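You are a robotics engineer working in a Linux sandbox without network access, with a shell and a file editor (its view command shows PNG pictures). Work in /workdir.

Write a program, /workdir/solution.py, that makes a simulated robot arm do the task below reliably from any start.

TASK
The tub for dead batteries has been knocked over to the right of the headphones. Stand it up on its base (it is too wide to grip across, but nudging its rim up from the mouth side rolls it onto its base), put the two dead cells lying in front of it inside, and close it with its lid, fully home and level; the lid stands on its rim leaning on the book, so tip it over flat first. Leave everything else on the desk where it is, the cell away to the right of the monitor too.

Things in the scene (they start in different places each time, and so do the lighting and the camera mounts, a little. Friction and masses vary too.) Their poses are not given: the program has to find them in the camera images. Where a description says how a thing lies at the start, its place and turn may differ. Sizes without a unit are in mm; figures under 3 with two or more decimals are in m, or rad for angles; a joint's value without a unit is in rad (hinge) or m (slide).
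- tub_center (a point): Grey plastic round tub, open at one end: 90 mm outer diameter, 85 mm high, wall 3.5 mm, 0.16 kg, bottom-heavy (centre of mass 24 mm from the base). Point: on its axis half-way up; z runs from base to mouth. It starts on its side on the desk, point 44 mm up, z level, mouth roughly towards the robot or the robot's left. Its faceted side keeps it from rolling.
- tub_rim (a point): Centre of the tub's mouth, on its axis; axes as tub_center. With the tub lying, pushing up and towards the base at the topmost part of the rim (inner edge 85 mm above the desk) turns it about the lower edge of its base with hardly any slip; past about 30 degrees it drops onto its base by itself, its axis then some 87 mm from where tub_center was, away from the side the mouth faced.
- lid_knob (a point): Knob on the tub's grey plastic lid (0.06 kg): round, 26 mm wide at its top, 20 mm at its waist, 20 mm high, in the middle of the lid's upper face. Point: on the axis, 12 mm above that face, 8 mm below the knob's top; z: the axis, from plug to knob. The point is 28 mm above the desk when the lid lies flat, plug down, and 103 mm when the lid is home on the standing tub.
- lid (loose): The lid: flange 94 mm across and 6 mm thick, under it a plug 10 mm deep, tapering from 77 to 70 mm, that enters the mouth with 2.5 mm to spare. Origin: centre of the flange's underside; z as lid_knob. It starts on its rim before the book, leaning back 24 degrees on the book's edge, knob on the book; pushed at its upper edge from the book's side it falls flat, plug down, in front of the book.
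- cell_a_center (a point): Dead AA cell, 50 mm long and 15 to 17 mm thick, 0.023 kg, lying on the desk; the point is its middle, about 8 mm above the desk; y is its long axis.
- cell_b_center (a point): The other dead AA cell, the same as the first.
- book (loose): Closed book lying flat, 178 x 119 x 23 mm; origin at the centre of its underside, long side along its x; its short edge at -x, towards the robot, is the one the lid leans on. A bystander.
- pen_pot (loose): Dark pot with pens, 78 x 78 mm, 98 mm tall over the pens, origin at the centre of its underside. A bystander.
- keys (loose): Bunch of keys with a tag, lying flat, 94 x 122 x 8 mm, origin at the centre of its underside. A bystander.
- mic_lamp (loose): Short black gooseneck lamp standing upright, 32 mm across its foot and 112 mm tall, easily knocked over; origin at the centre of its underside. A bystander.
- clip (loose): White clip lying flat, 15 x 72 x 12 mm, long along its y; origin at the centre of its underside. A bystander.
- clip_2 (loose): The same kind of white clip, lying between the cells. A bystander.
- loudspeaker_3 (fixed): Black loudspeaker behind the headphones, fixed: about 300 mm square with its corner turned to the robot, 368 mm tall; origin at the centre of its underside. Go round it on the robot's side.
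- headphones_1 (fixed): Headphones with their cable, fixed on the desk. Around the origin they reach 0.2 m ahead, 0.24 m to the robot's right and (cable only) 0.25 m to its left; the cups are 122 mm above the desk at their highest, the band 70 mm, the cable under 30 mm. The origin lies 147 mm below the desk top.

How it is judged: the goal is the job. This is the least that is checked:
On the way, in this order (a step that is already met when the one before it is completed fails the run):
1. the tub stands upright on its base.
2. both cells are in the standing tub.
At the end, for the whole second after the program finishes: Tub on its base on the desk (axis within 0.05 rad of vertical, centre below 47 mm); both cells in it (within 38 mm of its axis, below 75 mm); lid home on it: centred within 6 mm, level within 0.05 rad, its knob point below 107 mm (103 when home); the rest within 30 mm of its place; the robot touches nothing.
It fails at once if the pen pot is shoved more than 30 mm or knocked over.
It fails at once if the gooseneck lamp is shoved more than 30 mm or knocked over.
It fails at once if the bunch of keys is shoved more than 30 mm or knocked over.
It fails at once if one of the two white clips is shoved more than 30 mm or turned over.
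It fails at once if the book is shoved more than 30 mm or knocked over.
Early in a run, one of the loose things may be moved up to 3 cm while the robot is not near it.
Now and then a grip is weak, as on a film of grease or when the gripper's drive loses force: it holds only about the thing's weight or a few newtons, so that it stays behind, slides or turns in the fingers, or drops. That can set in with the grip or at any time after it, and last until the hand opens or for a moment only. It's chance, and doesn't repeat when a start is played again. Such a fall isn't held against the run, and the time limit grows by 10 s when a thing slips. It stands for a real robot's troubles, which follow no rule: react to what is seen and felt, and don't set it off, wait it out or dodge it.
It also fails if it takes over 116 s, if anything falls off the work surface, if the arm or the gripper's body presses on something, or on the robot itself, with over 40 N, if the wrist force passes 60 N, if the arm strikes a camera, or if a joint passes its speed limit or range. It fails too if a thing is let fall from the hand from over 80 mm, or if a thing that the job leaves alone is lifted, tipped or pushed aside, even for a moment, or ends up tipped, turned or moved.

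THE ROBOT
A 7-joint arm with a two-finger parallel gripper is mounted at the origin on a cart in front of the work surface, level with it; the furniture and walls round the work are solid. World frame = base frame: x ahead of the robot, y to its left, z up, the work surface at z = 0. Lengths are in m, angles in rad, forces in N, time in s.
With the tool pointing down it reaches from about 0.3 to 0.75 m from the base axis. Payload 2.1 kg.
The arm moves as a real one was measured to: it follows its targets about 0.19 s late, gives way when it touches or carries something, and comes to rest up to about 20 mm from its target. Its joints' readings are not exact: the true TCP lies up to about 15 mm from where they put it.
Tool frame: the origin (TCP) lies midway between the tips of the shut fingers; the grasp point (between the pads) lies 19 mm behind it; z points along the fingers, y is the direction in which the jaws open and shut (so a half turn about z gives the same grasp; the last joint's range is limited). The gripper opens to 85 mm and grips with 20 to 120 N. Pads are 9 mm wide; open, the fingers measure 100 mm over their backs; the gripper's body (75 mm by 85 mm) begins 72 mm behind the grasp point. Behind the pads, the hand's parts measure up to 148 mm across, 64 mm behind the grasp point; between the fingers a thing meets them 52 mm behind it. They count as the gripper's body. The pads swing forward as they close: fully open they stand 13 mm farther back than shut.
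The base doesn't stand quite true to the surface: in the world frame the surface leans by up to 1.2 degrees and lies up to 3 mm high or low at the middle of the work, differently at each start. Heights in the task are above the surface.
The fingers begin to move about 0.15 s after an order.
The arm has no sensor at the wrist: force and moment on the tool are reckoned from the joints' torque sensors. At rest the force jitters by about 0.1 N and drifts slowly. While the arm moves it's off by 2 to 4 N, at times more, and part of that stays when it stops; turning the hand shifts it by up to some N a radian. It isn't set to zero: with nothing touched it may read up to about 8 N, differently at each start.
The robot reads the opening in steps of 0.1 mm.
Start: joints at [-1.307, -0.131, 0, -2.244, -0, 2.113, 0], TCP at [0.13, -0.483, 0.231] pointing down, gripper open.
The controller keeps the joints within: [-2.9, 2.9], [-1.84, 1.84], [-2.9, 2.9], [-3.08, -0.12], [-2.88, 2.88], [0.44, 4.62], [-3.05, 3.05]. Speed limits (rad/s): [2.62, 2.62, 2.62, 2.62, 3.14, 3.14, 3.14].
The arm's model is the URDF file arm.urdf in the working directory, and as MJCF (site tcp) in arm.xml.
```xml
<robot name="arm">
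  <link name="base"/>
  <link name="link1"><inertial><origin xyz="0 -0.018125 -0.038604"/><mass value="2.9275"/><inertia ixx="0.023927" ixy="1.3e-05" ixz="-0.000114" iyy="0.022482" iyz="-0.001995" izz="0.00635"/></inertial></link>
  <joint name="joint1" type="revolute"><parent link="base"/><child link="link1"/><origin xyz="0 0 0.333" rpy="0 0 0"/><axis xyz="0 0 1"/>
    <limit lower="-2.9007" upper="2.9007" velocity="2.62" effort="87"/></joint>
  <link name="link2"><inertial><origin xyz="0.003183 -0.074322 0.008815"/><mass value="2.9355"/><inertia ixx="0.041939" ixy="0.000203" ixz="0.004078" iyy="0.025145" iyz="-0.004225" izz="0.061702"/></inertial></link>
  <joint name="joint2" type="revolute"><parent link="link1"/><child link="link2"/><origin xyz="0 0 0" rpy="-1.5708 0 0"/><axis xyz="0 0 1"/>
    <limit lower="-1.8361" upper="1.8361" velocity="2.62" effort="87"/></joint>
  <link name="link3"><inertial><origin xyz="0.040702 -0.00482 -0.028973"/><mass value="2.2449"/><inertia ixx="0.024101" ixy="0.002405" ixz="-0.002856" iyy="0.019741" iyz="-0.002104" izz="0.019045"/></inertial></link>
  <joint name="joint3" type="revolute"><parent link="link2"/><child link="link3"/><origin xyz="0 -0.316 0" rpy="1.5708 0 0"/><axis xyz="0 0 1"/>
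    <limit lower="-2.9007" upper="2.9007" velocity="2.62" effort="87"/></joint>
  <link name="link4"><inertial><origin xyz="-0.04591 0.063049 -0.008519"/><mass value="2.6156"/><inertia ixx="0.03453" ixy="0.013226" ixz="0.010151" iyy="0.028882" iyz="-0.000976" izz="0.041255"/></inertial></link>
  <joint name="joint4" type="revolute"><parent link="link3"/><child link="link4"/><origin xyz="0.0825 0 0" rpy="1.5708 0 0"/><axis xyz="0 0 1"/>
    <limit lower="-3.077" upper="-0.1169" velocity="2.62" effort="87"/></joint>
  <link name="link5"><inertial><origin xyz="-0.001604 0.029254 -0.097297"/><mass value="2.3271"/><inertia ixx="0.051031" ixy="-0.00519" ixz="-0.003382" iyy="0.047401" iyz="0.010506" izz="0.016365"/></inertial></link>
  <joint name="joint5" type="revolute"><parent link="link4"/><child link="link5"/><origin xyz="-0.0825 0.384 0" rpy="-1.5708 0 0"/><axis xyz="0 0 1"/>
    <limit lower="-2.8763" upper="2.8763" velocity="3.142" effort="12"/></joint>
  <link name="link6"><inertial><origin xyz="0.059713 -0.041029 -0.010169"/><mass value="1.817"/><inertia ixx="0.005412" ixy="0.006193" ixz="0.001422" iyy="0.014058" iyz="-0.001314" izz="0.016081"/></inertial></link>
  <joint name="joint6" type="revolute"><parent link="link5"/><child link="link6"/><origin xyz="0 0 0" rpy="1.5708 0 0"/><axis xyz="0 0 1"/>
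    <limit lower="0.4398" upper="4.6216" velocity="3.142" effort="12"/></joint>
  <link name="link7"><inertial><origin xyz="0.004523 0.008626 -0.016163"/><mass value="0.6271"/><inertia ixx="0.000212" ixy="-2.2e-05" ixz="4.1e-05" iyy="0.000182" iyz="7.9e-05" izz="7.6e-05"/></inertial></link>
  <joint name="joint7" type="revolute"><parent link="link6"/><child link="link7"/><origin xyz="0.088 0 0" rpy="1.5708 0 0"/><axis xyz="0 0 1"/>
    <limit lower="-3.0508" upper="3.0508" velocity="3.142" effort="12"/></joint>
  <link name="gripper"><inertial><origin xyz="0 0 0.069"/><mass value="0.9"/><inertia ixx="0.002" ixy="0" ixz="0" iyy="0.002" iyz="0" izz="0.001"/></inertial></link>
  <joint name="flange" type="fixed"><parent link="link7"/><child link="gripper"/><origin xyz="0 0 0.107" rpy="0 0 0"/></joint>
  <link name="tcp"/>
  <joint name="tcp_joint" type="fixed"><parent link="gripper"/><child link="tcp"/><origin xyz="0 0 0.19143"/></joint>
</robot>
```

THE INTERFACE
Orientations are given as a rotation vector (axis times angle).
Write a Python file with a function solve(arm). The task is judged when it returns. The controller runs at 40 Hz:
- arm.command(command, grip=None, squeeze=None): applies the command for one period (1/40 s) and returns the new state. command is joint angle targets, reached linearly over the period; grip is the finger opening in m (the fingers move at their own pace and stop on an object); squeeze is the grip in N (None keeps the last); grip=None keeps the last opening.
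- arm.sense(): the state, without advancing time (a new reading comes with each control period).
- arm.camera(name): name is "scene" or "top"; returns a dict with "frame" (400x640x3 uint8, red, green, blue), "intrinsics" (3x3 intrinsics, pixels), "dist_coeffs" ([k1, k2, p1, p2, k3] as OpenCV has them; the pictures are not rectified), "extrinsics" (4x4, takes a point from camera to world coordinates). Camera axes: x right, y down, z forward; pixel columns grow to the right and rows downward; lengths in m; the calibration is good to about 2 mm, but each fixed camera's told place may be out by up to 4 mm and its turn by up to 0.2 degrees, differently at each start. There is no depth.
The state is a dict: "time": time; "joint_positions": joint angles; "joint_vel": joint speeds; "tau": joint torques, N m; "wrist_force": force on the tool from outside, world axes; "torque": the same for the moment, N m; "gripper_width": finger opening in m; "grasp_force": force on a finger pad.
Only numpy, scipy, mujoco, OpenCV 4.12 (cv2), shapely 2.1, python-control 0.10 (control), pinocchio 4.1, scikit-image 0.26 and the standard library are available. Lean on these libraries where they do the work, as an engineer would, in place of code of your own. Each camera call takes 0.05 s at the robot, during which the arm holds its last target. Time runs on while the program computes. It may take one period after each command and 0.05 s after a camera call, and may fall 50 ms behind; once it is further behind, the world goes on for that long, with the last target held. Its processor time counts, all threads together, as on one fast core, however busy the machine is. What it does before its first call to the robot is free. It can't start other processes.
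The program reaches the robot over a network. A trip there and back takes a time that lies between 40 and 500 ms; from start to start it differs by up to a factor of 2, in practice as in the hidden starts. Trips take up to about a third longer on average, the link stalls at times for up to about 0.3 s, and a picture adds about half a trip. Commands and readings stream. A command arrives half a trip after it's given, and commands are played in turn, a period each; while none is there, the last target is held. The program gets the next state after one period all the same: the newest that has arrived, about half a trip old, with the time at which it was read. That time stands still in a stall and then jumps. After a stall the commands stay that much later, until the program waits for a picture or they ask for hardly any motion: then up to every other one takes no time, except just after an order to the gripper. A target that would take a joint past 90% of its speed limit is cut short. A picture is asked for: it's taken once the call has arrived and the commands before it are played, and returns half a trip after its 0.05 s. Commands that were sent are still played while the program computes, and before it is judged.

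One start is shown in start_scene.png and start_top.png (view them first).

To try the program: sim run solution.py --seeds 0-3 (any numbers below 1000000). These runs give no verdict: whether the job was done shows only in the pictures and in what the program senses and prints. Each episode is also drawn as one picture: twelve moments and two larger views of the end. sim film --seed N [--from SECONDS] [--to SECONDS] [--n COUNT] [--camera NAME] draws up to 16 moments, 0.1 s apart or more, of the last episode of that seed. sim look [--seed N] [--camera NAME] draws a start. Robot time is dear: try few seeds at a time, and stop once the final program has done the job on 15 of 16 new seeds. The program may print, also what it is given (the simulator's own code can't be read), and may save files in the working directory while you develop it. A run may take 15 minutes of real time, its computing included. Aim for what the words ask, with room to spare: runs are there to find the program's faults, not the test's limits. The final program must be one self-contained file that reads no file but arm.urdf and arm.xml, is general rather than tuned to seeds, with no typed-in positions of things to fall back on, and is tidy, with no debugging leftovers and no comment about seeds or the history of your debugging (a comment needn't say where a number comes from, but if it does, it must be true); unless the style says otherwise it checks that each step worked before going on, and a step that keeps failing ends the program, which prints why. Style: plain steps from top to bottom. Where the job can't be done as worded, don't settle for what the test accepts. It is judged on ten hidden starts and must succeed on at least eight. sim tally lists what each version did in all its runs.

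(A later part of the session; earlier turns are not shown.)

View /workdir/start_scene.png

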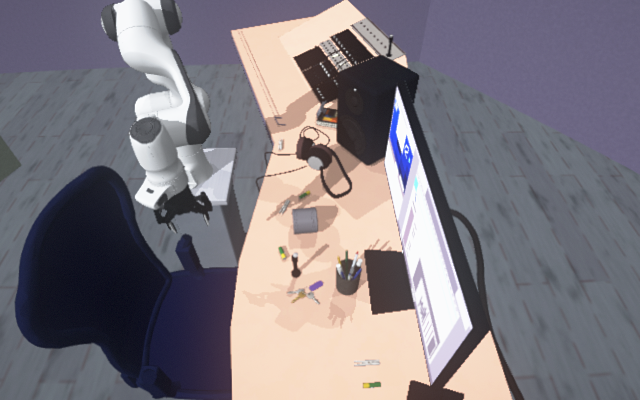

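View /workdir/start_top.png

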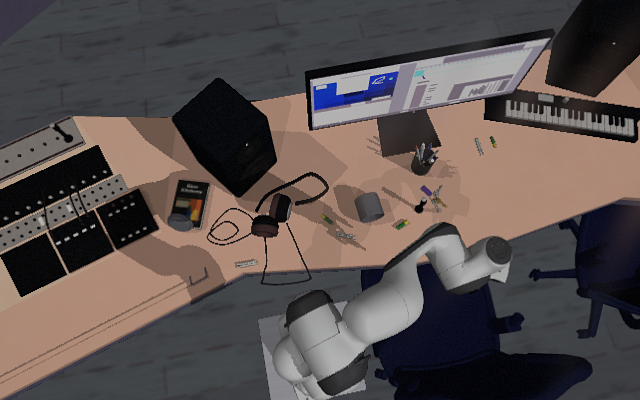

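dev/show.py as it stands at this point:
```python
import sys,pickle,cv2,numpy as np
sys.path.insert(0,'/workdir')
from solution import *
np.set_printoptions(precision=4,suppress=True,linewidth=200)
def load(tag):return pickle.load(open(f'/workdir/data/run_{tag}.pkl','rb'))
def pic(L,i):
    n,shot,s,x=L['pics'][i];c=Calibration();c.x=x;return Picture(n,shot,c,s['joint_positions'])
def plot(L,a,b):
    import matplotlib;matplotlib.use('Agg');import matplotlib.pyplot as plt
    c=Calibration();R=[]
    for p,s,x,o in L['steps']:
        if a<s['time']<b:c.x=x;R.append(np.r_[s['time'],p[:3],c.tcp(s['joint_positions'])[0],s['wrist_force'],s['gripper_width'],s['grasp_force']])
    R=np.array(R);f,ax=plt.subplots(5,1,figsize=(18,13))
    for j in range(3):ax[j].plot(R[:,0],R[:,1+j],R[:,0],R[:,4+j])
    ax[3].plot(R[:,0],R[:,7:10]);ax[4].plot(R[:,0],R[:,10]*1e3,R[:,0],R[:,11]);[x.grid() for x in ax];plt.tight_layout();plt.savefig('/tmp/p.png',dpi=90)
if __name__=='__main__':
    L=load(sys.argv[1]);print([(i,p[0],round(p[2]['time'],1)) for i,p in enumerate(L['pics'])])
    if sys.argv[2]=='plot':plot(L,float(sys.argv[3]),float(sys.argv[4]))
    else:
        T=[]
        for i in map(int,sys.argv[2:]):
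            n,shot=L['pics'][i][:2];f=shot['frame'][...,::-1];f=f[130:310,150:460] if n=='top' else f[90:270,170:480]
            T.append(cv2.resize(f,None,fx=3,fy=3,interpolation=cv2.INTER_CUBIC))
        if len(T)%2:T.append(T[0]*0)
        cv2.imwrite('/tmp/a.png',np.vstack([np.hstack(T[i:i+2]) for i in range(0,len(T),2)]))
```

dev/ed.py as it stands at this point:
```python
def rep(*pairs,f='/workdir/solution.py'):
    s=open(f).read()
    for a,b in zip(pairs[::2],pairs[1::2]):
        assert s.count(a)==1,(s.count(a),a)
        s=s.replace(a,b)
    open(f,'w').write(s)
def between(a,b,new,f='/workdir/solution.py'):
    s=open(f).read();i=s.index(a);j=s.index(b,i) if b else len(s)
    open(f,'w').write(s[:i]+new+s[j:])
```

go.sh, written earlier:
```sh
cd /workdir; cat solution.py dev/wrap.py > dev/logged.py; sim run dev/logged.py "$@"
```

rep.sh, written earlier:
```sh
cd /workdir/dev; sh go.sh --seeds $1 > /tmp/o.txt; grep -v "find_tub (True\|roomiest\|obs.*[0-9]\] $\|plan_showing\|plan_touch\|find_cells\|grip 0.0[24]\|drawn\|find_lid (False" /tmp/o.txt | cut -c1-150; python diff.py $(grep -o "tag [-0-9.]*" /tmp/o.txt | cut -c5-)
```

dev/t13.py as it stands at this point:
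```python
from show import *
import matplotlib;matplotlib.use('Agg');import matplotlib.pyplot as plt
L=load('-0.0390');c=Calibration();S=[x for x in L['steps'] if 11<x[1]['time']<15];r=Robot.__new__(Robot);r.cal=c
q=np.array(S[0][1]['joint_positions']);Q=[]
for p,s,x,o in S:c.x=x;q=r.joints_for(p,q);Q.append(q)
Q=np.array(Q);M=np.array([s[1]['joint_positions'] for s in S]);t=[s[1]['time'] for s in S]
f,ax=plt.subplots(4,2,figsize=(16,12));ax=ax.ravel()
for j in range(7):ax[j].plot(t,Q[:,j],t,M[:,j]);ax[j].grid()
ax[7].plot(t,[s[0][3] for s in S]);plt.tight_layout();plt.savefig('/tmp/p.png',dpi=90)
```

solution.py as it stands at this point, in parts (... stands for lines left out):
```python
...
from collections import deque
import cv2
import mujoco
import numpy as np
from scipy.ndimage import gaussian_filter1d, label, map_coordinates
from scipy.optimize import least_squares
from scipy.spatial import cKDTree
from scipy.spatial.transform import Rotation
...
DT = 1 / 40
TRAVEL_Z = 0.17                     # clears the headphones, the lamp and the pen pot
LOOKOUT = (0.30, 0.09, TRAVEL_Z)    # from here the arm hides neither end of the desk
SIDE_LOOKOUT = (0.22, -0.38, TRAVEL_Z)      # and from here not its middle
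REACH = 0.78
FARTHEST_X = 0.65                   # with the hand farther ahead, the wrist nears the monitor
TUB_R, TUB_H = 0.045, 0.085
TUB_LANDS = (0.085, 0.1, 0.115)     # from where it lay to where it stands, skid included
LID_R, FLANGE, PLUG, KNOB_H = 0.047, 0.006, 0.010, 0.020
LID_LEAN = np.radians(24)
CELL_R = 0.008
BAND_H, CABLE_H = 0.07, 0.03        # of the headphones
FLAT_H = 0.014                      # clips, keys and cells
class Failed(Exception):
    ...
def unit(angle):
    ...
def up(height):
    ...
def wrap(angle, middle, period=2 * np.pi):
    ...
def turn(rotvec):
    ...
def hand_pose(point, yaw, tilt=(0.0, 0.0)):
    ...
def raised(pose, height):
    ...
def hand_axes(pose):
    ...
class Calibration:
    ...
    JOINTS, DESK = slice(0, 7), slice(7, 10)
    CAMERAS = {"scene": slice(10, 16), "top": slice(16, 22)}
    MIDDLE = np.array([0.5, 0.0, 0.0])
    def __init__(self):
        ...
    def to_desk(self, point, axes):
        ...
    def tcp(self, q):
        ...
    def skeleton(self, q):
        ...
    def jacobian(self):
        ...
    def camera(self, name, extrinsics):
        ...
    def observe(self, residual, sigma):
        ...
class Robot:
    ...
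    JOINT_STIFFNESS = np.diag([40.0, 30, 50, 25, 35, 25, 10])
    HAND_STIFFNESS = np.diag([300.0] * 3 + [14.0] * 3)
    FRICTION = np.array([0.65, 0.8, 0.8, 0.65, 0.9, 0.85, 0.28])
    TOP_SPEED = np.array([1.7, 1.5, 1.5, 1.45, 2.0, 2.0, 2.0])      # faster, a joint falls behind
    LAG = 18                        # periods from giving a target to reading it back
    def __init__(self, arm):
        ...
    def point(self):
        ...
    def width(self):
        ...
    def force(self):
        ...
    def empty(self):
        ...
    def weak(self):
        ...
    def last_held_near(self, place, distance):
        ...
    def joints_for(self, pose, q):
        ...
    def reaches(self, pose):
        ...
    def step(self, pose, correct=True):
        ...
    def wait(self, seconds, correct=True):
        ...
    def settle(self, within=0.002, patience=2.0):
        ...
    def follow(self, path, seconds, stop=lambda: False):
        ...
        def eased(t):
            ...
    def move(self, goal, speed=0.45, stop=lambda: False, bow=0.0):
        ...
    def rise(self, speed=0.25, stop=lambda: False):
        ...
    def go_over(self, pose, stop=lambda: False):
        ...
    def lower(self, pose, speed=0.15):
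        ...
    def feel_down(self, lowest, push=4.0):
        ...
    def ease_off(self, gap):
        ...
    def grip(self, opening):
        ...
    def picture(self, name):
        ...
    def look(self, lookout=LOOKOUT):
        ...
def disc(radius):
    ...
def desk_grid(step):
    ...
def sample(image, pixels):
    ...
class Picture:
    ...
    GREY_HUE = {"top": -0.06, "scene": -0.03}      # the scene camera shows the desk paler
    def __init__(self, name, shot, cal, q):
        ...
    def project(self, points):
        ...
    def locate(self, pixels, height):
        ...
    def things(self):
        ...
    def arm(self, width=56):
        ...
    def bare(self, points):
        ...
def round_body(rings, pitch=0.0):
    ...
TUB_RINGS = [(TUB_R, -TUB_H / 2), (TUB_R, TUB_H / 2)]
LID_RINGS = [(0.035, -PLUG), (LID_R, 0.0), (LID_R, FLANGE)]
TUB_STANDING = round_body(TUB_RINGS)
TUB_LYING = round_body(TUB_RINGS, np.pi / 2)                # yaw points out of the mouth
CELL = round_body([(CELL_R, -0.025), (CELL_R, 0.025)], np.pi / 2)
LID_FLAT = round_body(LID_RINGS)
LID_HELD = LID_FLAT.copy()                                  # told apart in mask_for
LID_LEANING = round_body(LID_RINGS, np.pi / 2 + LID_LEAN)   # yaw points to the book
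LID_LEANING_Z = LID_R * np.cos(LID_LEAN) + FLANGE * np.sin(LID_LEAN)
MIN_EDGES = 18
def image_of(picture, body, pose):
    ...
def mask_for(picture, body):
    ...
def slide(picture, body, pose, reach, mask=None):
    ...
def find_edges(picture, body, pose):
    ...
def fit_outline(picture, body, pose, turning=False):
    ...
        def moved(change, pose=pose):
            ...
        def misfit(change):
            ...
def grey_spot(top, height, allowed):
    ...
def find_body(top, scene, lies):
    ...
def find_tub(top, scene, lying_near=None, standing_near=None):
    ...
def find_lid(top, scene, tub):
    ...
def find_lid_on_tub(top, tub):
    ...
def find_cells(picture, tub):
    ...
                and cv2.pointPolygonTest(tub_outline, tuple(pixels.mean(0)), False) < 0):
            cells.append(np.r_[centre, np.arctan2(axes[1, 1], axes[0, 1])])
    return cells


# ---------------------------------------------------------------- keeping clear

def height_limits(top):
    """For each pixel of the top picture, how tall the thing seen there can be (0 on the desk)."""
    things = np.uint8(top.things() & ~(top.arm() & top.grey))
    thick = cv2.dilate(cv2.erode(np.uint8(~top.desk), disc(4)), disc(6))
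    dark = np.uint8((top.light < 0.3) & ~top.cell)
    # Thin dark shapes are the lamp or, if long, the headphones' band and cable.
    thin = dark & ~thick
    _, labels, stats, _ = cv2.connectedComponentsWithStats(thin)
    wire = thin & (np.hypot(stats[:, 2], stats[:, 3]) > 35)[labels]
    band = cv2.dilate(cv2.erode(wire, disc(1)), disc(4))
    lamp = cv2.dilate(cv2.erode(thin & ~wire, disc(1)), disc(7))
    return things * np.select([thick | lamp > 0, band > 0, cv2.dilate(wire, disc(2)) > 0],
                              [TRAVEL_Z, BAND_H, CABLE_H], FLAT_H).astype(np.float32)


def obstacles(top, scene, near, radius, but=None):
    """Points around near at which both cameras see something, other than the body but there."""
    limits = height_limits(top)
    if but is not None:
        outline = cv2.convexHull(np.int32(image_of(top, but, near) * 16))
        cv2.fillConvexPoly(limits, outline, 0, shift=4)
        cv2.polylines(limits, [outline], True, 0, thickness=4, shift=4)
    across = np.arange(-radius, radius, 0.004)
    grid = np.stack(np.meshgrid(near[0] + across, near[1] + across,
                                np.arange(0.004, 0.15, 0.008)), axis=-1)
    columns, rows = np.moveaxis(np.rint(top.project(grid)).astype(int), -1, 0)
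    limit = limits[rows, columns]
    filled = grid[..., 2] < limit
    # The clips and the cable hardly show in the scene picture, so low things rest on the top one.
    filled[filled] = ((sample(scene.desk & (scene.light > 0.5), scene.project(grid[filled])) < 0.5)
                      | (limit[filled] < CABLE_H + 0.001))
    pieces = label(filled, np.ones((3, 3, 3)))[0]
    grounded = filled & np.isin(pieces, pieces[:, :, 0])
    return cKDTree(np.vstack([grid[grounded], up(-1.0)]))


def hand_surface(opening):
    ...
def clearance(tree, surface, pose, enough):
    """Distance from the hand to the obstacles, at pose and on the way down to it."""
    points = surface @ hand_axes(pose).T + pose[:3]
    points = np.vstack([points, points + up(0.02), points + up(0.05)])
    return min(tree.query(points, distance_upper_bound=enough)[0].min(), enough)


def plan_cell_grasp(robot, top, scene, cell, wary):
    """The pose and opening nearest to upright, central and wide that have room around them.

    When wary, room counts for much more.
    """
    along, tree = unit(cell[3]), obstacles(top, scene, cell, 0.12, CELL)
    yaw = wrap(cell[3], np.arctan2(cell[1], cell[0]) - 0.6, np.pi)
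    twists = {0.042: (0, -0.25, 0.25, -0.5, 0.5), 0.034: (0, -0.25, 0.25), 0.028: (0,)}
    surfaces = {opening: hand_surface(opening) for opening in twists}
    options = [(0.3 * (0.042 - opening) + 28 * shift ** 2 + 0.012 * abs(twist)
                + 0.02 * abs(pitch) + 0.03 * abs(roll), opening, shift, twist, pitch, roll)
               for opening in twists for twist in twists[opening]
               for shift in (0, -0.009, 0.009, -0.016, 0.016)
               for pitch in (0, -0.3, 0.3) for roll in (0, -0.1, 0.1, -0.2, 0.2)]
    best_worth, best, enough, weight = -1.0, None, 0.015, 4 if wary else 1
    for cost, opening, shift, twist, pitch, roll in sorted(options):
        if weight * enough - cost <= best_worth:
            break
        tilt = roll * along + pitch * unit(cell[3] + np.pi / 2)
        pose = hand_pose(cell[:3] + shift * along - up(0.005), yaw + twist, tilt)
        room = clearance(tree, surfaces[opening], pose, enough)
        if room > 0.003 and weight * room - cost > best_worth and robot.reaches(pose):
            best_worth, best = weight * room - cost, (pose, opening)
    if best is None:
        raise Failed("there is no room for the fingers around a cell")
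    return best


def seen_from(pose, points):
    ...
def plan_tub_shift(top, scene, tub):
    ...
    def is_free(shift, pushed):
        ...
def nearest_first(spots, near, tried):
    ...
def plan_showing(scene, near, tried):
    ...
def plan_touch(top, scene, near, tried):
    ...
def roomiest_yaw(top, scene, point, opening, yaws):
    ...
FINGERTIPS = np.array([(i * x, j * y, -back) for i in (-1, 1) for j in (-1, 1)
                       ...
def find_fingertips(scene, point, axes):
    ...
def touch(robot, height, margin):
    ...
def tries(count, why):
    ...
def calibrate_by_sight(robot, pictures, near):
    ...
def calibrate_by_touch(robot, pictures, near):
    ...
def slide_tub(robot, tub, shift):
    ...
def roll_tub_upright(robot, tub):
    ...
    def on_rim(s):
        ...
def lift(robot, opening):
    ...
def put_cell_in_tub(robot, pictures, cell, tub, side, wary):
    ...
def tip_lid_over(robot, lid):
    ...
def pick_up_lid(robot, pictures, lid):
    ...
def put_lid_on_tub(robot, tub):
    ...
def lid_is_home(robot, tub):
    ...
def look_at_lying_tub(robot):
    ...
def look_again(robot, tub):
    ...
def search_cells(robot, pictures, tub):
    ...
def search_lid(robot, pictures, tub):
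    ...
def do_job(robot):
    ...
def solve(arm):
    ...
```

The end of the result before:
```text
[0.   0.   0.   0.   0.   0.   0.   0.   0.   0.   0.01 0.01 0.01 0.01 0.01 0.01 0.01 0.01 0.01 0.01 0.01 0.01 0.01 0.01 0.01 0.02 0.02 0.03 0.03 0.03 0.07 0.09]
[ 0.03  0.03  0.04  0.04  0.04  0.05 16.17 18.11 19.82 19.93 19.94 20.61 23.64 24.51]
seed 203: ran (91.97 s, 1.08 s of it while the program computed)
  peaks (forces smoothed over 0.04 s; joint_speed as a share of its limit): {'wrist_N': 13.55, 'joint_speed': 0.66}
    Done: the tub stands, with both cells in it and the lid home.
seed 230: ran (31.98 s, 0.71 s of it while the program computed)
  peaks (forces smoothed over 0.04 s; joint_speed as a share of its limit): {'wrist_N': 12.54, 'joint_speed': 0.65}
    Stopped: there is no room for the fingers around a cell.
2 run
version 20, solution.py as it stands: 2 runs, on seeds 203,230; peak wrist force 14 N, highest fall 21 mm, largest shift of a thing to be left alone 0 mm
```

```bash
cd /workdir; cp $(ls -t pics/film*_230.png | head -1) /tmp/f.png; cd dev; sh go.sh --seeds 230 > /tmp/o.txt; cut -c1-150 /tmp/o.txt | tail -12; tag=$(grep -o "tag [-0-9.]*" /tmp/o.txt | cut -c5-); cat > t23.py <<'EOF'
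from show import *
L=load(sys.argv[1]);P=L['pics'];i=len(P)-4
t,s=pic(L,i),pic(L,i+1);s.cal=t.cal;tub=find_tub(t,s,*[np.array(eval(sys.argv[2]))]*2)[1];cell=find_cells(t,tub)[0];print(cell,tub)
tree=obstacles(t,s,cell,.12,CELL);R=[]
for pc,k in((t,i),(s,i+1)):
    u=pc.project(cell[:3]).astype(int);x,y=u[0]-40,u[1]-40;im=cv2.resize(P[k][1]['frame'][y:y+80,x:x+80,::-1],None,fx=7,fy=7,interpolation=cv2.INTER_CUBIC);R.append(im)
G=np.full((560,560,3),255,np.uint8);D=tree.data[:-1]
for p in D[np.argsort(-D[:,2])]:
    c=cv2.applyColorMap(np.uint8([[min(p[2]/.08,1)*255]]),cv2.COLORMAP_JET)[0,0];cv2.circle(G,(int(280-(p[1]-cell[1])*2300),int(280-(p[0]-cell[0])*2300)),4,c.tolist(),-1)
e=.025*unit(cell[3]);cv2.line(G,(int(280-e[1]*2300),int(280-e[0]*2300)),(int(280+e[1]*2300),int(280+e[0]*2300)),(0,0,0),30)
cv2.imwrite('/tmp/p.png',np.hstack(R+[G]))
EOF
python t23.py $tag "[$(grep 'find_tub (True' /tmp/o.txt | tail -1 | sed 's/.*\[//;s/\].*//')]"
```

View /tmp/p.png

```text
      21.3 find_cells [array([ 0.5075, -0.1353,  0.008 ,  1.9622]), array([ 0.333 , -0.4045,  0.008 ,  0.9173])]
      21.3 plan_tub_shift 0.0
      24.4   settle 0.5s [-3.4  2.  -5.2]
      27.4 roll_tub_upright None
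      30.4   obs [-0.3 -4.3] -> [-0.4 -2.3] 
      30.4 find_tub (True, array([ 0.64  , -0.3373,  0.0425,  0.    ]))
      30.4 find_cells [array([ 0.5082, -0.1353,  0.008 ,  1.9597]), array([ 0.3336, -0.4045,  0.008 ,  0.9124])]
    Stopped: there is no room for the fingers around a cell.
      30.4 END
    tag -0.0336 cal [ 0.0048 -0.0068  0.005   0.0013  0.0016 -0.0019  0.      0.001   0.0083  0.0014]
seed 230 drawn, picture: /workdir/pics/film_117_230.png
1 run
[ 0.5075 -0.1339  0.008   1.9616] [ 0.6398 -0.3361  0.0425  0.    ]
```

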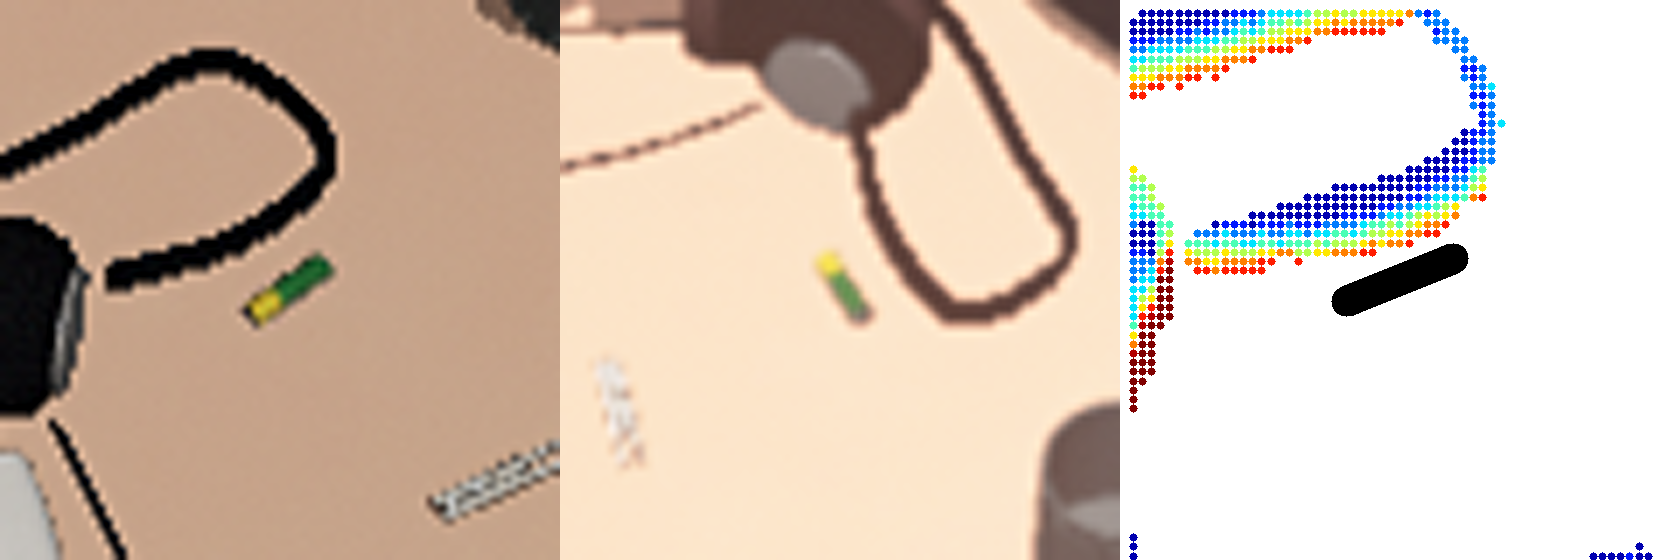

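```bash
cd /workdir/dev; python - <<'EOF'
from ed import *
rep('def height_limits(top):','def height_limits(top, band_height):',
'[TRAVEL_Z, BAND_H, CABLE_H]','[TRAVEL_Z, band_height, CABLE_H]',
'def obstacles(top, scene, near, radius, but=None):','def obstacles(top, scene, near, radius, but=None, band_height=BAND_H):',
'    limits = height_limits(top)','    limits = height_limits(top, band_height)',
'def plan_cell_grasp(robot, top, scene, cell, wary):','def plan_cell_grasp(robot, top, scene, cell, wary, band_height=BAND_H):',
'obstacles(top, scene, cell, 0.12, CELL)','obstacles(top, scene, cell, 0.12, CELL, band_height)',
'''    if best is None:
        raise Failed("there is no room for the fingers''','''    if best is None and band_height > 0.04:
        # The band is mostly lower than its limit, and it is fixed, so touch can settle the matter.
        return plan_cell_grasp(robot, top, scene, cell, True, band_height - 0.016)
    if best is None:
        raise Failed("there is no room for the fingers''')
EOF
awk 'length>100{print FNR": "length}' ../solution.py; sh rep.sh 230; sim tally | tail -2
```

```text
seed 230: ran (93.77 s, 1.62 s of it while the program computed)
  peaks (forces smoothed over 0.04 s; joint_speed as a share of its limit): {'wrist_N': 16.49, 'joint_speed': 0.66}
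  printed:
       3.2 find_tub (False, array([ 0.5777, -0.267 ,  0.044 ,  2.4069]))
       5.5 find_fingertips [ 0.25 -2.75]
       9.3   feel [ 455.9 -259.5   -1. ] [-4.1  0.5 16. ]
      12.8 find_tub (False, array([ 0.5791, -0.2694,  0.044 ,  2.4064]))
      12.8 plan_tub_shift 0.02
      15.5   settle 0.7s [ 1.1 -0.2  0.6]
      18.0 slide_tub None
      21.3 find_tub (False, array([ 0.5664, -0.2565,  0.044 ,  2.3892]))
      21.3 plan_tub_shift 0.0
      24.4   settle 0.4s [-3.4  2.  -5.2]
      27.2 roll_tub_upright None
      30.4 plan_cell_grasp (array([ 0.5047, -0.1265,  0.003 , -1.1878,  0.0747, -0.1855]), 0.028)
      30.4 plan_cell_grasp (array([ 0.5047, -0.1265,  0.003 , -1.1878,  0.0747, -0.1855]), 0.028)
      30.4 plan_cell_grasp (array([ 0.5047, -0.1265,  0.003 , -1.1878,  0.0747, -0.1855]), 0.028)
      34.1   settle 0.4s [-1.2  1.4 -3.2]
      35.3   feel [ 504.2 -124.9    4. ] [-0.5  1.6 15. ]
      36.4   grip 0.0 0.01284 50.2 z 6.1
      37.4 lift True
      39.4   settle 0.5s [ 0.5  2.  -3. ]
      41.3 put_cell_in_tub True
      44.9 plan_cell_grasp (array([ 0.3339, -0.4046,  0.003 , -2.2277, -0.0611, -0.0792]), 0.042)
      48.4   settle 0.3s [-2.8  1.  -1.9]
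      50.0   feel [ 332.8 -404.4   -0.7] [-1.1  0.2 20. ]
      51.4   grip 0.0 0.012960000000000001 49.8 z 5.1
      52.4 lift True
      55.0   settle 1.0s [ 3.7  5.  -2.2]
      57.2 put_cell_in_tub True
      62.8 find_fingertips [-0.5  -0.75]
      65.7   settle 0.2s [ 1.  -3.  -4.1]
      67.9 tip_lid_over None
      70.6   obs [-0.2 -1.2] -> [-0.2 -1. ] 
      70.6 find_lid (True, array([0.3863, 0.3918, 0.01  , 0.    ]))
      74.2   settle 0.9s [-1.7 -0.4 -0.1]
      75.8   feel [387.2 391.4  14.3] [ 0.9 -0.4 19.5]
      77.1   grip 0.0 0.02088 68.6 z 18.1
      78.0 lift True
      78.0 pick_up_lid True
      81.0 held lid 49 [ 4.5607  3.0212 -7.    ]
      82.7   settle 0.9s [-0.5 -1.9 -2.4]
      84.3   feel [ 636.3 -338.5   92.2] [ 0.5 -1.1 25.7]
      85.5 put_lid_on_tub True
      87.3   grip 0.0 0.0 0.0 z 135.5
      88.7   feel [ 639.7 -333.7  111.3] [-0.7  0.8 16.8]
      88.7 lid_is_home True
    Done: the tub stands, with both cells in it and the lid home.
      89.7 END
    tag -0.0336 cal [ 0.0061 -0.0041  0.0062  0.0033  0.0018  0.0005 -0.     -0.003   0.02    0.0006]
1 run
version 22, dev/logged.py: 1 runs, on seeds 230; peak wrist force 16 N, highest fall 14 mm, largest shift of a thing to be left alone 0 mm
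The program as it stands hasn't run.
```

```bash
cd /workdir; sed -n '1,34p;126,165p' solution.py; sed -n '/^def height_limits/,/^def nearest_first/p' solution.py; sed -n '/^def lift/,$p' solution.py
```

```text
"""Stand the battery tub up, put the two dead cells in it and close it with its lid.

Lengths are in m and heights are above the desk. A hand pose is
[x, y, z, yaw, tilt about x, tilt about y] and a thing's pose is [x, y, z, yaw].
The job itself is do_job(), at the end.
"""
from collections import deque

import cv2
import mujoco
import numpy as np
from scipy.ndimage import gaussian_filter1d, label, map_coordinates
from scipy.optimize import least_squares
from scipy.spatial import cKDTree
from scipy.spatial.transform import Rotation

cv2.setNumThreads(1)

DT = 1 / 40
TRAVEL_Z = 0.17                     # clears the headphones, the lamp and the pen pot
LOOKOUT = (0.30, 0.09, TRAVEL_Z)    # from here the arm hides neither end of the desk
SIDE_LOOKOUT = (0.22, -0.38, TRAVEL_Z)      # and from here not its middle
REACH = 0.78
FARTHEST_X = 0.65                   # with the hand farther ahead, the wrist nears the monitor

TUB_R, TUB_H = 0.045, 0.085
TUB_LANDS = (0.085, 0.1, 0.115)     # from where it lay to where it stands, skid included
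LID_R, FLANGE, PLUG, KNOB_H = 0.047, 0.006, 0.010, 0.020
LID_LEAN = np.radians(24)
CELL_R = 0.008
BAND_H, CABLE_H = 0.07, 0.03        # of the headphones
FLAT_H = 0.014                      # clips, keys and cells



# ---------------------------------------------------------------- motion

class Robot:
    """Hand moves, with the arm's joint friction and sag made up for."""

    JOINT_STIFFNESS = np.diag([40.0, 30, 50, 25, 35, 25, 10])
    HAND_STIFFNESS = np.diag([300.0] * 3 + [14.0] * 3)
    FRICTION = np.array([0.65, 0.8, 0.8, 0.65, 0.9, 0.85, 0.28])
    TOP_SPEED = np.array([1.7, 1.5, 1.5, 1.45, 2.0, 2.0, 2.0])      # faster, a joint falls behind
    LAG = 18                        # periods from giving a target to reading it back

    def __init__(self, arm):
        self.cal = Calibration()
        self.arm = arm
        self.state = arm.sense()
        self.q = np.array(self.state["joint_positions"])
        point, axes = self.cal.tcp(self.q)
        self.pose = hand_pose(point, np.arctan2(axes[1, 0], axes[0, 0]))
        self.past = deque([self.q] * self.LAG, self.LAG)
        self.slip = np.zeros(7)     # share of each joint's friction that is pushed against
        self.trim = np.zeros(7)     # integral of the tracking error
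        self.opening, self.squeeze = 0.085, 40
        self.held_at = self.q       # joint readings when the fingers last held something

    @property
    def point(self):
        return self.cal.tcp(self.state["joint_positions"])[0]

    @property
    def width(self):
        return self.state["gripper_width"]

    @property
    def force(self):
        return np.array(self.state["wrist_force"])

    def empty(self):
        return self.width < 0.008

def height_limits(top, band_height):
    """For each pixel of the top picture, how tall the thing seen there can be (0 on the desk)."""
    things = np.uint8(top.things() & ~(top.arm() & top.grey))
    thick = cv2.dilate(cv2.erode(np.uint8(~top.desk), disc(4)), disc(6))
    dark = np.uint8((top.light < 0.3) & ~top.cell)
    # Thin dark shapes are the lamp or, if long, the headphones' band and cable.
    thin = dark & ~thick
    _, labels, stats, _ = cv2.connectedComponentsWithStats(thin)
    wire = thin & (np.hypot(stats[:, 2], stats[:, 3]) > 35)[labels]
    band = cv2.dilate(cv2.erode(wire, disc(1)), disc(4))
    lamp = cv2.dilate(cv2.erode(thin & ~wire, disc(1)), disc(7))
    return things * np.select([thick | lamp > 0, band > 0, cv2.dilate(wire, disc(2)) > 0],
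                              [TRAVEL_Z, band_height, CABLE_H], FLAT_H).astype(np.float32)


def obstacles(top, scene, near, radius, but=None, band_height=BAND_H):
    """Points around near at which both cameras see something, other than the body but there."""
    limits = height_limits(top, band_height)
    if but is not None:
        outline = cv2.convexHull(np.int32(image_of(top, but, near) * 16))
        cv2.fillConvexPoly(limits, outline, 0, shift=4)
        cv2.polylines(limits, [outline], True, 0, thickness=4, shift=4)
    across = np.arange(-radius, radius, 0.004)
    grid = np.stack(np.meshgrid(near[0] + across, near[1] + across,
                                np.arange(0.004, 0.15, 0.008)), axis=-1)
    columns, rows = np.moveaxis(np.rint(top.project(grid)).astype(int), -1, 0)
    limit = limits[rows, columns]
    filled = grid[..., 2] < limit
    # The clips and the cable hardly show in the scene picture, so low things rest on the top one.
    filled[filled] = ((sample(scene.desk & (scene.light > 0.5), scene.project(grid[filled])) < 0.5)
                      | (limit[filled] < CABLE_H + 0.001))
    pieces = label(filled, np.ones((3, 3, 3)))[0]
    grounded = filled & np.isin(pieces, pieces[:, :, 0])
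    return cKDTree(np.vstack([grid[grounded], up(-1.0)]))


def hand_surface(opening):
    """Points on the outside of the fingers, knuckles and body, in the tool frame."""
    finger = opening / 2
    stations = np.array([(0.000, 0.0045, finger + 0.0065), (0.020, 0.008, finger + 0.011),
                         (0.042, 0.012, finger + 0.016), (0.050, 0.014, finger + 0.030),
                         (0.080, 0.018, finger / 3 + 0.063), (0.100, 0.020, finger / 3 + 0.063),
                         (0.125, 0.020, 0.05)])
    points = []
    for back in np.arange(0, 0.126, 0.008):
        x, y = (np.interp(back, stations[:, 0], stations[:, i]) for i in (1, 2))
        points += [(i * x, j * y, -back) for i in (-1, 1) for j in (-1, -0.6, 0.6, 1)]
    points += [(0.04 * np.cos(a), 0.043 * np.sin(a), -0.091) for a in np.arange(0, 6.2, 0.5)]
    return np.array(points)


def clearance(tree, surface, pose, enough):
    """Distance from the hand to the obstacles, at pose and on the way down to it."""
    points = surface @ hand_axes(pose).T + pose[:3]
    points = np.vstack([points, points + up(0.02), points + up(0.05)])
    return min(tree.query(points, distance_upper_bound=enough)[0].min(), enough)


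def plan_cell_grasp(robot, top, scene, cell, wary, band_height=BAND_H):
    """The pose and opening nearest to upright, central and wide that have room around them.

    When wary, room counts for much more.
    """
    along, tree = unit(cell[3]), obstacles(top, scene, cell, 0.12, CELL, band_height)
    yaw = wrap(cell[3], np.arctan2(cell[1], cell[0]) - 0.6, np.pi)
    twists = {0.042: (0, -0.25, 0.25, -0.5, 0.5), 0.034: (0, -0.25, 0.25), 0.028: (0,)}
    surfaces = {opening: hand_surface(opening) for opening in twists}
    options = [(0.3 * (0.042 - opening) + 28 * shift ** 2 + 0.012 * abs(twist)
                + 0.02 * abs(pitch) + 0.03 * abs(roll), opening, shift, twist, pitch, roll)
               for opening in twists for twist in twists[opening]
               for shift in (0, -0.009, 0.009, -0.016, 0.016)
               for pitch in (0, -0.3, 0.3) for roll in (0, -0.1, 0.1, -0.2, 0.2)]
    best_worth, best, enough, weight = -1.0, None, 0.015, 4 if wary else 1
    for cost, opening, shift, twist, pitch, roll in sorted(options):
        if weight * enough - cost <= best_worth:
            break
        tilt = roll * along + pitch * unit(cell[3] + np.pi / 2)
        pose = hand_pose(cell[:3] + shift * along - up(0.005), yaw + twist, tilt)
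        room = clearance(tree, surfaces[opening], pose, enough)
        if room > 0.003 and weight * room - cost > best_worth and robot.reaches(pose):
            best_worth, best = weight * room - cost, (pose, opening)
    if best is None and band_height > 0.04:
        # The band is mostly lower than its limit, and it is fixed, so touch can settle the matter.
        return plan_cell_grasp(robot, top, scene, cell, True, band_height - 0.016)
    if best is None:
        raise Failed("there is no room for the fingers around a cell")
    return best


def seen_from(pose, points):
    """The points' distances ahead of the pose and to its left."""
    return ((points - pose[:3]) @ turn(up(pose[3])))[..., :2]


def plan_tub_shift(top, scene, tub):
    """How far to slide the lying tub mouth first, so that it will land clear of everything.

    If need be it pushes a cell along, but neither of them may come near anything else.
    """
    points, mouth = obstacles(top, scene, tub, 0.26, TUB_LYING).data, unit(tub[3])
    in_the_way = []
    for cell in find_cells(top, tub):
        ahead, aside = seen_from(tub, cell[:3])
        if ahead > TUB_H / 2 and abs(aside) < TUB_R + 0.03:
            gap = ahead - TUB_H / 2 - CELL_R - 0.02 * abs(unit(cell[3]) @ mouth)
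            in_the_way.append((cell[:3], gap))
            points = points[np.any(np.abs(seen_from(cell, points)) > [0.036, 0.018], axis=1)]
    tree, footprints = cKDTree(points), cKDTree(points[points[:, 2] < 0.022, :2])

    def is_free(shift, pushed):
        ahead = tub[:3] + (shift + TUB_H / 2) * mouth
        lip = ahead + np.outer(np.linspace(-0.03, 0.03, 7), unit(tub[3] + np.pi / 2))
        return (footprints.query(lip[:, :2])[0].min() > 0.018
                and tree.query(ahead + 0.02 * mouth + up(0.02))[0] > 0.018
                and all(footprints.query(cell[:2])[0] > 0.038
                        and sample(top.desk, top.project(cell + 0.05 * mouth[None]))[0] > 0.5
                        for cell in pushed))

    options = []
    for shift in np.arange(0, 0.121, 0.005):
        pushed = [cell + (shift - gap) * mouth for cell, gap in in_the_way if shift > max(gap, 0)]
        if shift > 0 and not is_free(shift, pushed):
            break
        landing = tub[:2] + np.outer(shift - np.array(TUB_LANDS), mouth[:2])
        room = footprints.query(landing)[0].min() - TUB_R
        spare = min(room, FARTHEST_X + 0.02 - landing[-1, 0], 0.02)
        if shift == 0 and spare > 0.009:
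            return 0.0
        options.append((spare - 0.1 * shift - 0.01 * len(pushed), shift, room))
    _, shift, room = max(options)
    if room < -0.02:
        raise Failed("there is no room to stand the tub up without knocking something")
    return shift


def nearest_first(spots, near, tried):
def lift(robot, opening):
    """Grip and rise; a grip that feels weak is set down and taken anew. True if it holds."""
    grasp = robot.pose
    robot.grip(0.0)
    if robot.width < 0.03 and not robot.rise(stop=robot.weak) and not robot.empty():
        robot.lower(grasp)
        robot.wait(0.3, correct=False)
        if robot.empty():
            return False
        robot.grip(opening)
        robot.grip(0.0)
    if robot.width >= 0.03:
        robot.grip(opening + 0.005)
        return False
    return not robot.empty()


def put_cell_in_tub(robot, pictures, cell, tub, side, wary):
    """Lay the cell to one side of the tub's middle. True if it was held until over the tub."""
    grasp, opening = plan_cell_grasp(robot, *pictures, cell, wary)
    # These yaws keep the wrist's bulge away from the monitor.
    middle = np.r_[tub[:2], 0.044]
    yaw = roomiest_yaw(*pictures, middle, opening, (-1.6, -2.1, -1.1, -2.6, -3.0))
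    overhang = (cell[:3] - grasp[:3]) @ unit(grasp[3])
    aside = side * max(0.008 - abs(overhang) / 2, 0)
    inside = hand_pose(middle + aside * unit(yaw + np.pi / 2) - 0.6 * overhang * unit(yaw), yaw)

    robot.opening, robot.squeeze = opening, 50
    robot.go_over(grasp)
    robot.wait(0.2)
    if not robot.lower(raised(grasp, 0.022)):
        return False
    robot.settle(opening / 14, 2.0)
    low_finger = abs(hand_axes(grasp)[2, 1]) * (opening / 2 + 0.005) - 0.001
    if not touch(robot, low_finger, 0.008):
        return False
    robot.ease_off(0.0035)
    if not lift(robot, opening):
        return False
    if robot.go_over(inside, stop=robot.empty):
        robot.move(np.r_[inside[:2], 0.125, inside[3:]], 0.2)
        robot.settle(0.004, 1.0)
    if robot.empty():
        return robot.last_held_near(tub, TUB_R)
    if not robot.lower(inside, 0.12) and robot.point[2] > TUB_H - 0.015:
        raise Failed("the cell does not go into the tub")
    robot.wait(0.2)
    robot.grip(robot.width + 0.01)
    return True


def tip_lid_over(robot, lid):
    """Draw the lid's upper edge away from the book until it falls flat."""
    back = unit(lid[3])
    edge = lid[:3] * [1, 1, 0] + back * (LID_R * np.sin(LID_LEAN) + FLANGE)
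    behind = hand_pose(edge + 0.022 * back + up(0.071), lid[3])
    robot.opening = 0.014
    robot.go_over(behind)
    robot.wait(0.2)
    if robot.lower(behind):
        robot.settle(0.004, 1.0)
        robot.move(hand_pose(edge - 0.056 * back + up(0.078), lid[3]), 0.05)
        robot.wait(0.3)


def pick_up_lid(robot, pictures, lid):
    """Grip the knob with the fingertips just above the lid's face. True if it is held."""
    opening, face = 0.046, np.r_[lid[:2], lid[2] + FLANGE]
    # At the first yaw the jaws centre the knob along y, where the pictures are least sure.
    yaws = (0.0, -0.8, 0.8, -1.6) if lid[1] > -0.2 * lid[0] else (-3.1, -2.3, -1.6, -0.8)
    grasp = hand_pose(face, roomiest_yaw(*pictures, face, opening, yaws))
    robot.opening, robot.squeeze = opening, 70
    robot.go_over(grasp)
    robot.wait(0.2)
    if not robot.lower(raised(grasp, KNOB_H + 0.006)):
        return False
    robot.settle(0.002)
    if robot.feel_down(face[2] - 0.008) is None:
        return False
    robot.ease_off(0.002)
    return lift(robot, opening)


def put_lid_on_tub(robot, tub):
    """Carry the lid over, see how it sits in the hand, and press it into the mouth."""
    # This yaw keeps the wrist's bulge away from the monitor and out of the picture.
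    over = hand_pose(np.r_[tub[:2], TRAVEL_Z], -3.1)
    if not robot.go_over(over, stop=robot.empty):
        return False
    robot.wait(0.6)
    scene = robot.picture("scene")
    if robot.empty():
        return False
    hand = robot.point
    edges, held = fit_outline(scene, LID_HELD, np.r_[hand - up(FLANGE + 0.001), 0])
    if edges >= MIN_EDGES:
        over[:2] -= np.clip(held[:2] - hand[:2], [-0.01, -0.0035], [0.01, 0.0035])

    seated = TUB_H + FLANGE
    robot.move(np.r_[over[:2], seated + PLUG + 0.012, over[3:]], 0.12)
    robot.settle(0.002, 2.5)
    if not robot.empty():
        robot.feel_down(seated - 0.005, push=6.0)
        robot.ease_off(0.0)
    robot.grip(0.046)
    return robot.last_held_near(tub, 0.015)


def lid_is_home(robot, tub):
    """Press on the knob with the shut fingers and compare its height with that at home."""
    home = TUB_H + FLANGE + KNOB_H
    robot.move(np.r_[robot.pose[:2], home + 0.024, robot.pose[3:]], 0.15)
    above = np.r_[tub[:2], robot.pose[2:]]
    for _ in range(2):
        robot.move(above, 0.15)
        robot.grip(0.0)
        q = robot.feel_down(home - 0.005, push=6.0)
        if q is not None and abs(robot.cal.tcp(q)[0][2] - home) < 0.003:
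            return True
    return False


def look_at_lying_tub(robot):
    """Pictures and the tub's pose. The cameras are aligned on it, so it must be seen at rest."""
    for _ in tries(5, "the tub does not lie still"):
        belief = robot.cal.x, robot.cal.cov
        pictures, later = robot.look(), robot.picture("top")
        _, tub = find_tub(*pictures)
        _, now = fit_outline(later, TUB_LYING, slide(later, TUB_LYING, tub, 11)[1])
        if np.linalg.norm(now - tub) < 0.0015:
            return pictures, tub
        robot.cal.x, robot.cal.cov = belief


def look_again(robot, tub):
    """New pictures, and the pose in them of the tub, which must still stand."""
    pictures = robot.look()
    standing, tub = find_tub(*pictures, tub, tub)
    if not standing:
        raise Failed("the tub has fallen over")
    return pictures, tub


def search_cells(robot, pictures, tub):
    """The cells left on the desk and their pictures, looking behind the arm if need be."""
    top = pictures[0]
    cells = [cell for cell in find_cells(top, tub)
             if sample(top.arm(100), top.project(cell[None, :3]))[0] < 0.5]
    if not cells:
        pictures = robot.look(SIDE_LOOKOUT)
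        cells = find_cells(pictures[0], tub) or find_cells(pictures[1], tub)
    if not cells:
        raise Failed("a cell is not to be seen within reach")
    return pictures, cells


def search_lid(robot, pictures, tub):
    """As find_lid, with the pictures it is in, looking behind the arm if need be."""
    flat, lid = find_lid(*pictures, tub)
    if lid is None:
        pictures = robot.look(SIDE_LOOKOUT)
        flat, lid = find_lid(*pictures, tub)
    if lid is None:
        raise Failed("the lid is not to be seen")
    return pictures, flat, lid


def do_job(robot):
    # Learn where the hand truly is, close to the tub.
    pictures, tub = look_at_lying_tub(robot)
    calibrate_by_sight(robot, pictures, tub)
    calibrate_by_touch(robot, pictures, tub)

    # Stand the tub up, first sliding it away from anything that it would land on.
    pictures, tub = look_at_lying_tub(robot)
    for _ in tries(5, "the tub would not stand up"):
        shift = plan_tub_shift(*pictures, tub)
        if shift > 0.007:
            slide_tub(robot, tub, shift)
            hints = ()
        else:
            roll_tub_upright(robot, tub)
            hints = tub, tub[:3] - TUB_LANDS[1] * unit(tub[3])
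        pictures = robot.look()
        standing, tub = find_tub(*pictures, *hints)
        if standing:
            break

    # Put both cells in.
    delivered = 0
    for attempt in tries(6, "the cells could not be put in the tub"):
        pictures, cells = search_cells(robot, pictures, tub)
        side = 1 if delivered else -1
        delivered += put_cell_in_tub(robot, pictures, cells[0], tub, side, attempt > delivered)
        pictures, tub = look_again(robot, tub)
        if delivered >= 2 and not find_cells(pictures[0], tub):
            break

    # Learn where the hand truly is at the other end of the desk, and tip the lid over flat.
    pictures, flat, lid = search_lid(robot, pictures, tub)
    calibrate_by_sight(robot, pictures, lid[:3] - 0.06 * unit(lid[3]))
    for _ in tries(4, "the lid would not fall flat"):
        pictures, flat, lid = search_lid(robot, pictures, tub)
        if flat:
            break
        tip_lid_over(robot, lid)
        pictures, tub = look_again(robot, tub)

    # Close the tub and draw back.
    for _ in tries(4, "the lid could not be put home on the tub"):
        if (pick_up_lid(robot, pictures, lid) and put_lid_on_tub(robot, tub)
                and lid_is_home(robot, tub)):
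            break
        pictures, tub = look_again(robot, tub)
        lid = find_lid_on_tub(pictures[0], tub) if robot.last_held_near(tub, 0.15) else None
        if lid is None:
            pictures, flat, lid = search_lid(robot, pictures, tub)
            if not flat:
                raise Failed("the lid has not landed flat")
    robot.rise()
    robot.wait(0.4)


def solve(arm):
    robot = Robot(arm)
    try:
        do_job(robot)
    except Failed as reason:
        print(f"Stopped: {reason}.")
    else:
        print("Done: the tub stands, with both cells in it and the lid home.")
```

```bash
cd /workdir/dev; python - <<'EOF'
from ed import *
rep('''    # These yaws keep the wrist's bulge away from the monitor.
    middle = np.r_[tub[:2], 0.044]
''','''    middle = np.r_[tub[:2], 0.044]
    # These yaws keep the wrist's bulge away from the monitor.
''',
'''"""Points around near at which both cameras see something, other than the body but there."""''',
'''"""Points around near where both cameras see something; but is a body at near to leave out."""''')
EOF
cd ..; awk 'length>100{print FNR": "length}' solution.py; python -m pyflakes solution.py; md5sum solution.py; sim run solution.py --seeds 300-303 | grep -v "drawn\|printed"; sim tally | tail -1
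```

```text
b117f67e58b46b892ad458adb5d986f9  solution.py
seed 300: ran (82.58 s, 0.87 s of it while the program computed)
  peaks (forces smoothed over 0.04 s; joint_speed as a share of its limit): {'wrist_N': 11.96, 'joint_speed': 0.66}
    Done: the tub stands, with both cells in it and the lid home.
seed 301: ran (85.78 s, 0.77 s of it while the program computed)
  peaks (forces smoothed over 0.04 s; joint_speed as a share of its limit): {'wrist_N': 17.99, 'joint_speed': 0.66}
    Done: the tub stands, with both cells in it and the lid home.
seed 302: ran (114.52 s, 1.19 s of it while the program computed)
  peaks (forces smoothed over 0.04 s; joint_speed as a share of its limit): {'wrist_N': 25.45, 'joint_speed': 0.71}
    Done: the tub stands, with both cells in it and the lid home.
seed 303: ran (90.62 s, 1.01 s of it while the program computed)
  peaks (forces smoothed over 0.04 s; joint_speed as a share of its limit): {'wrist_N': 16.7, 'joint_speed': 0.66}
    Done: the tub stands, with both cells in it and the lid home.
4 run
version 23, solution.py as it stands: 4 runs, on seeds 300-303; peak wrist force 25 N, highest fall 25 mm, largest shift of a thing to be left alone 7 mm
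```

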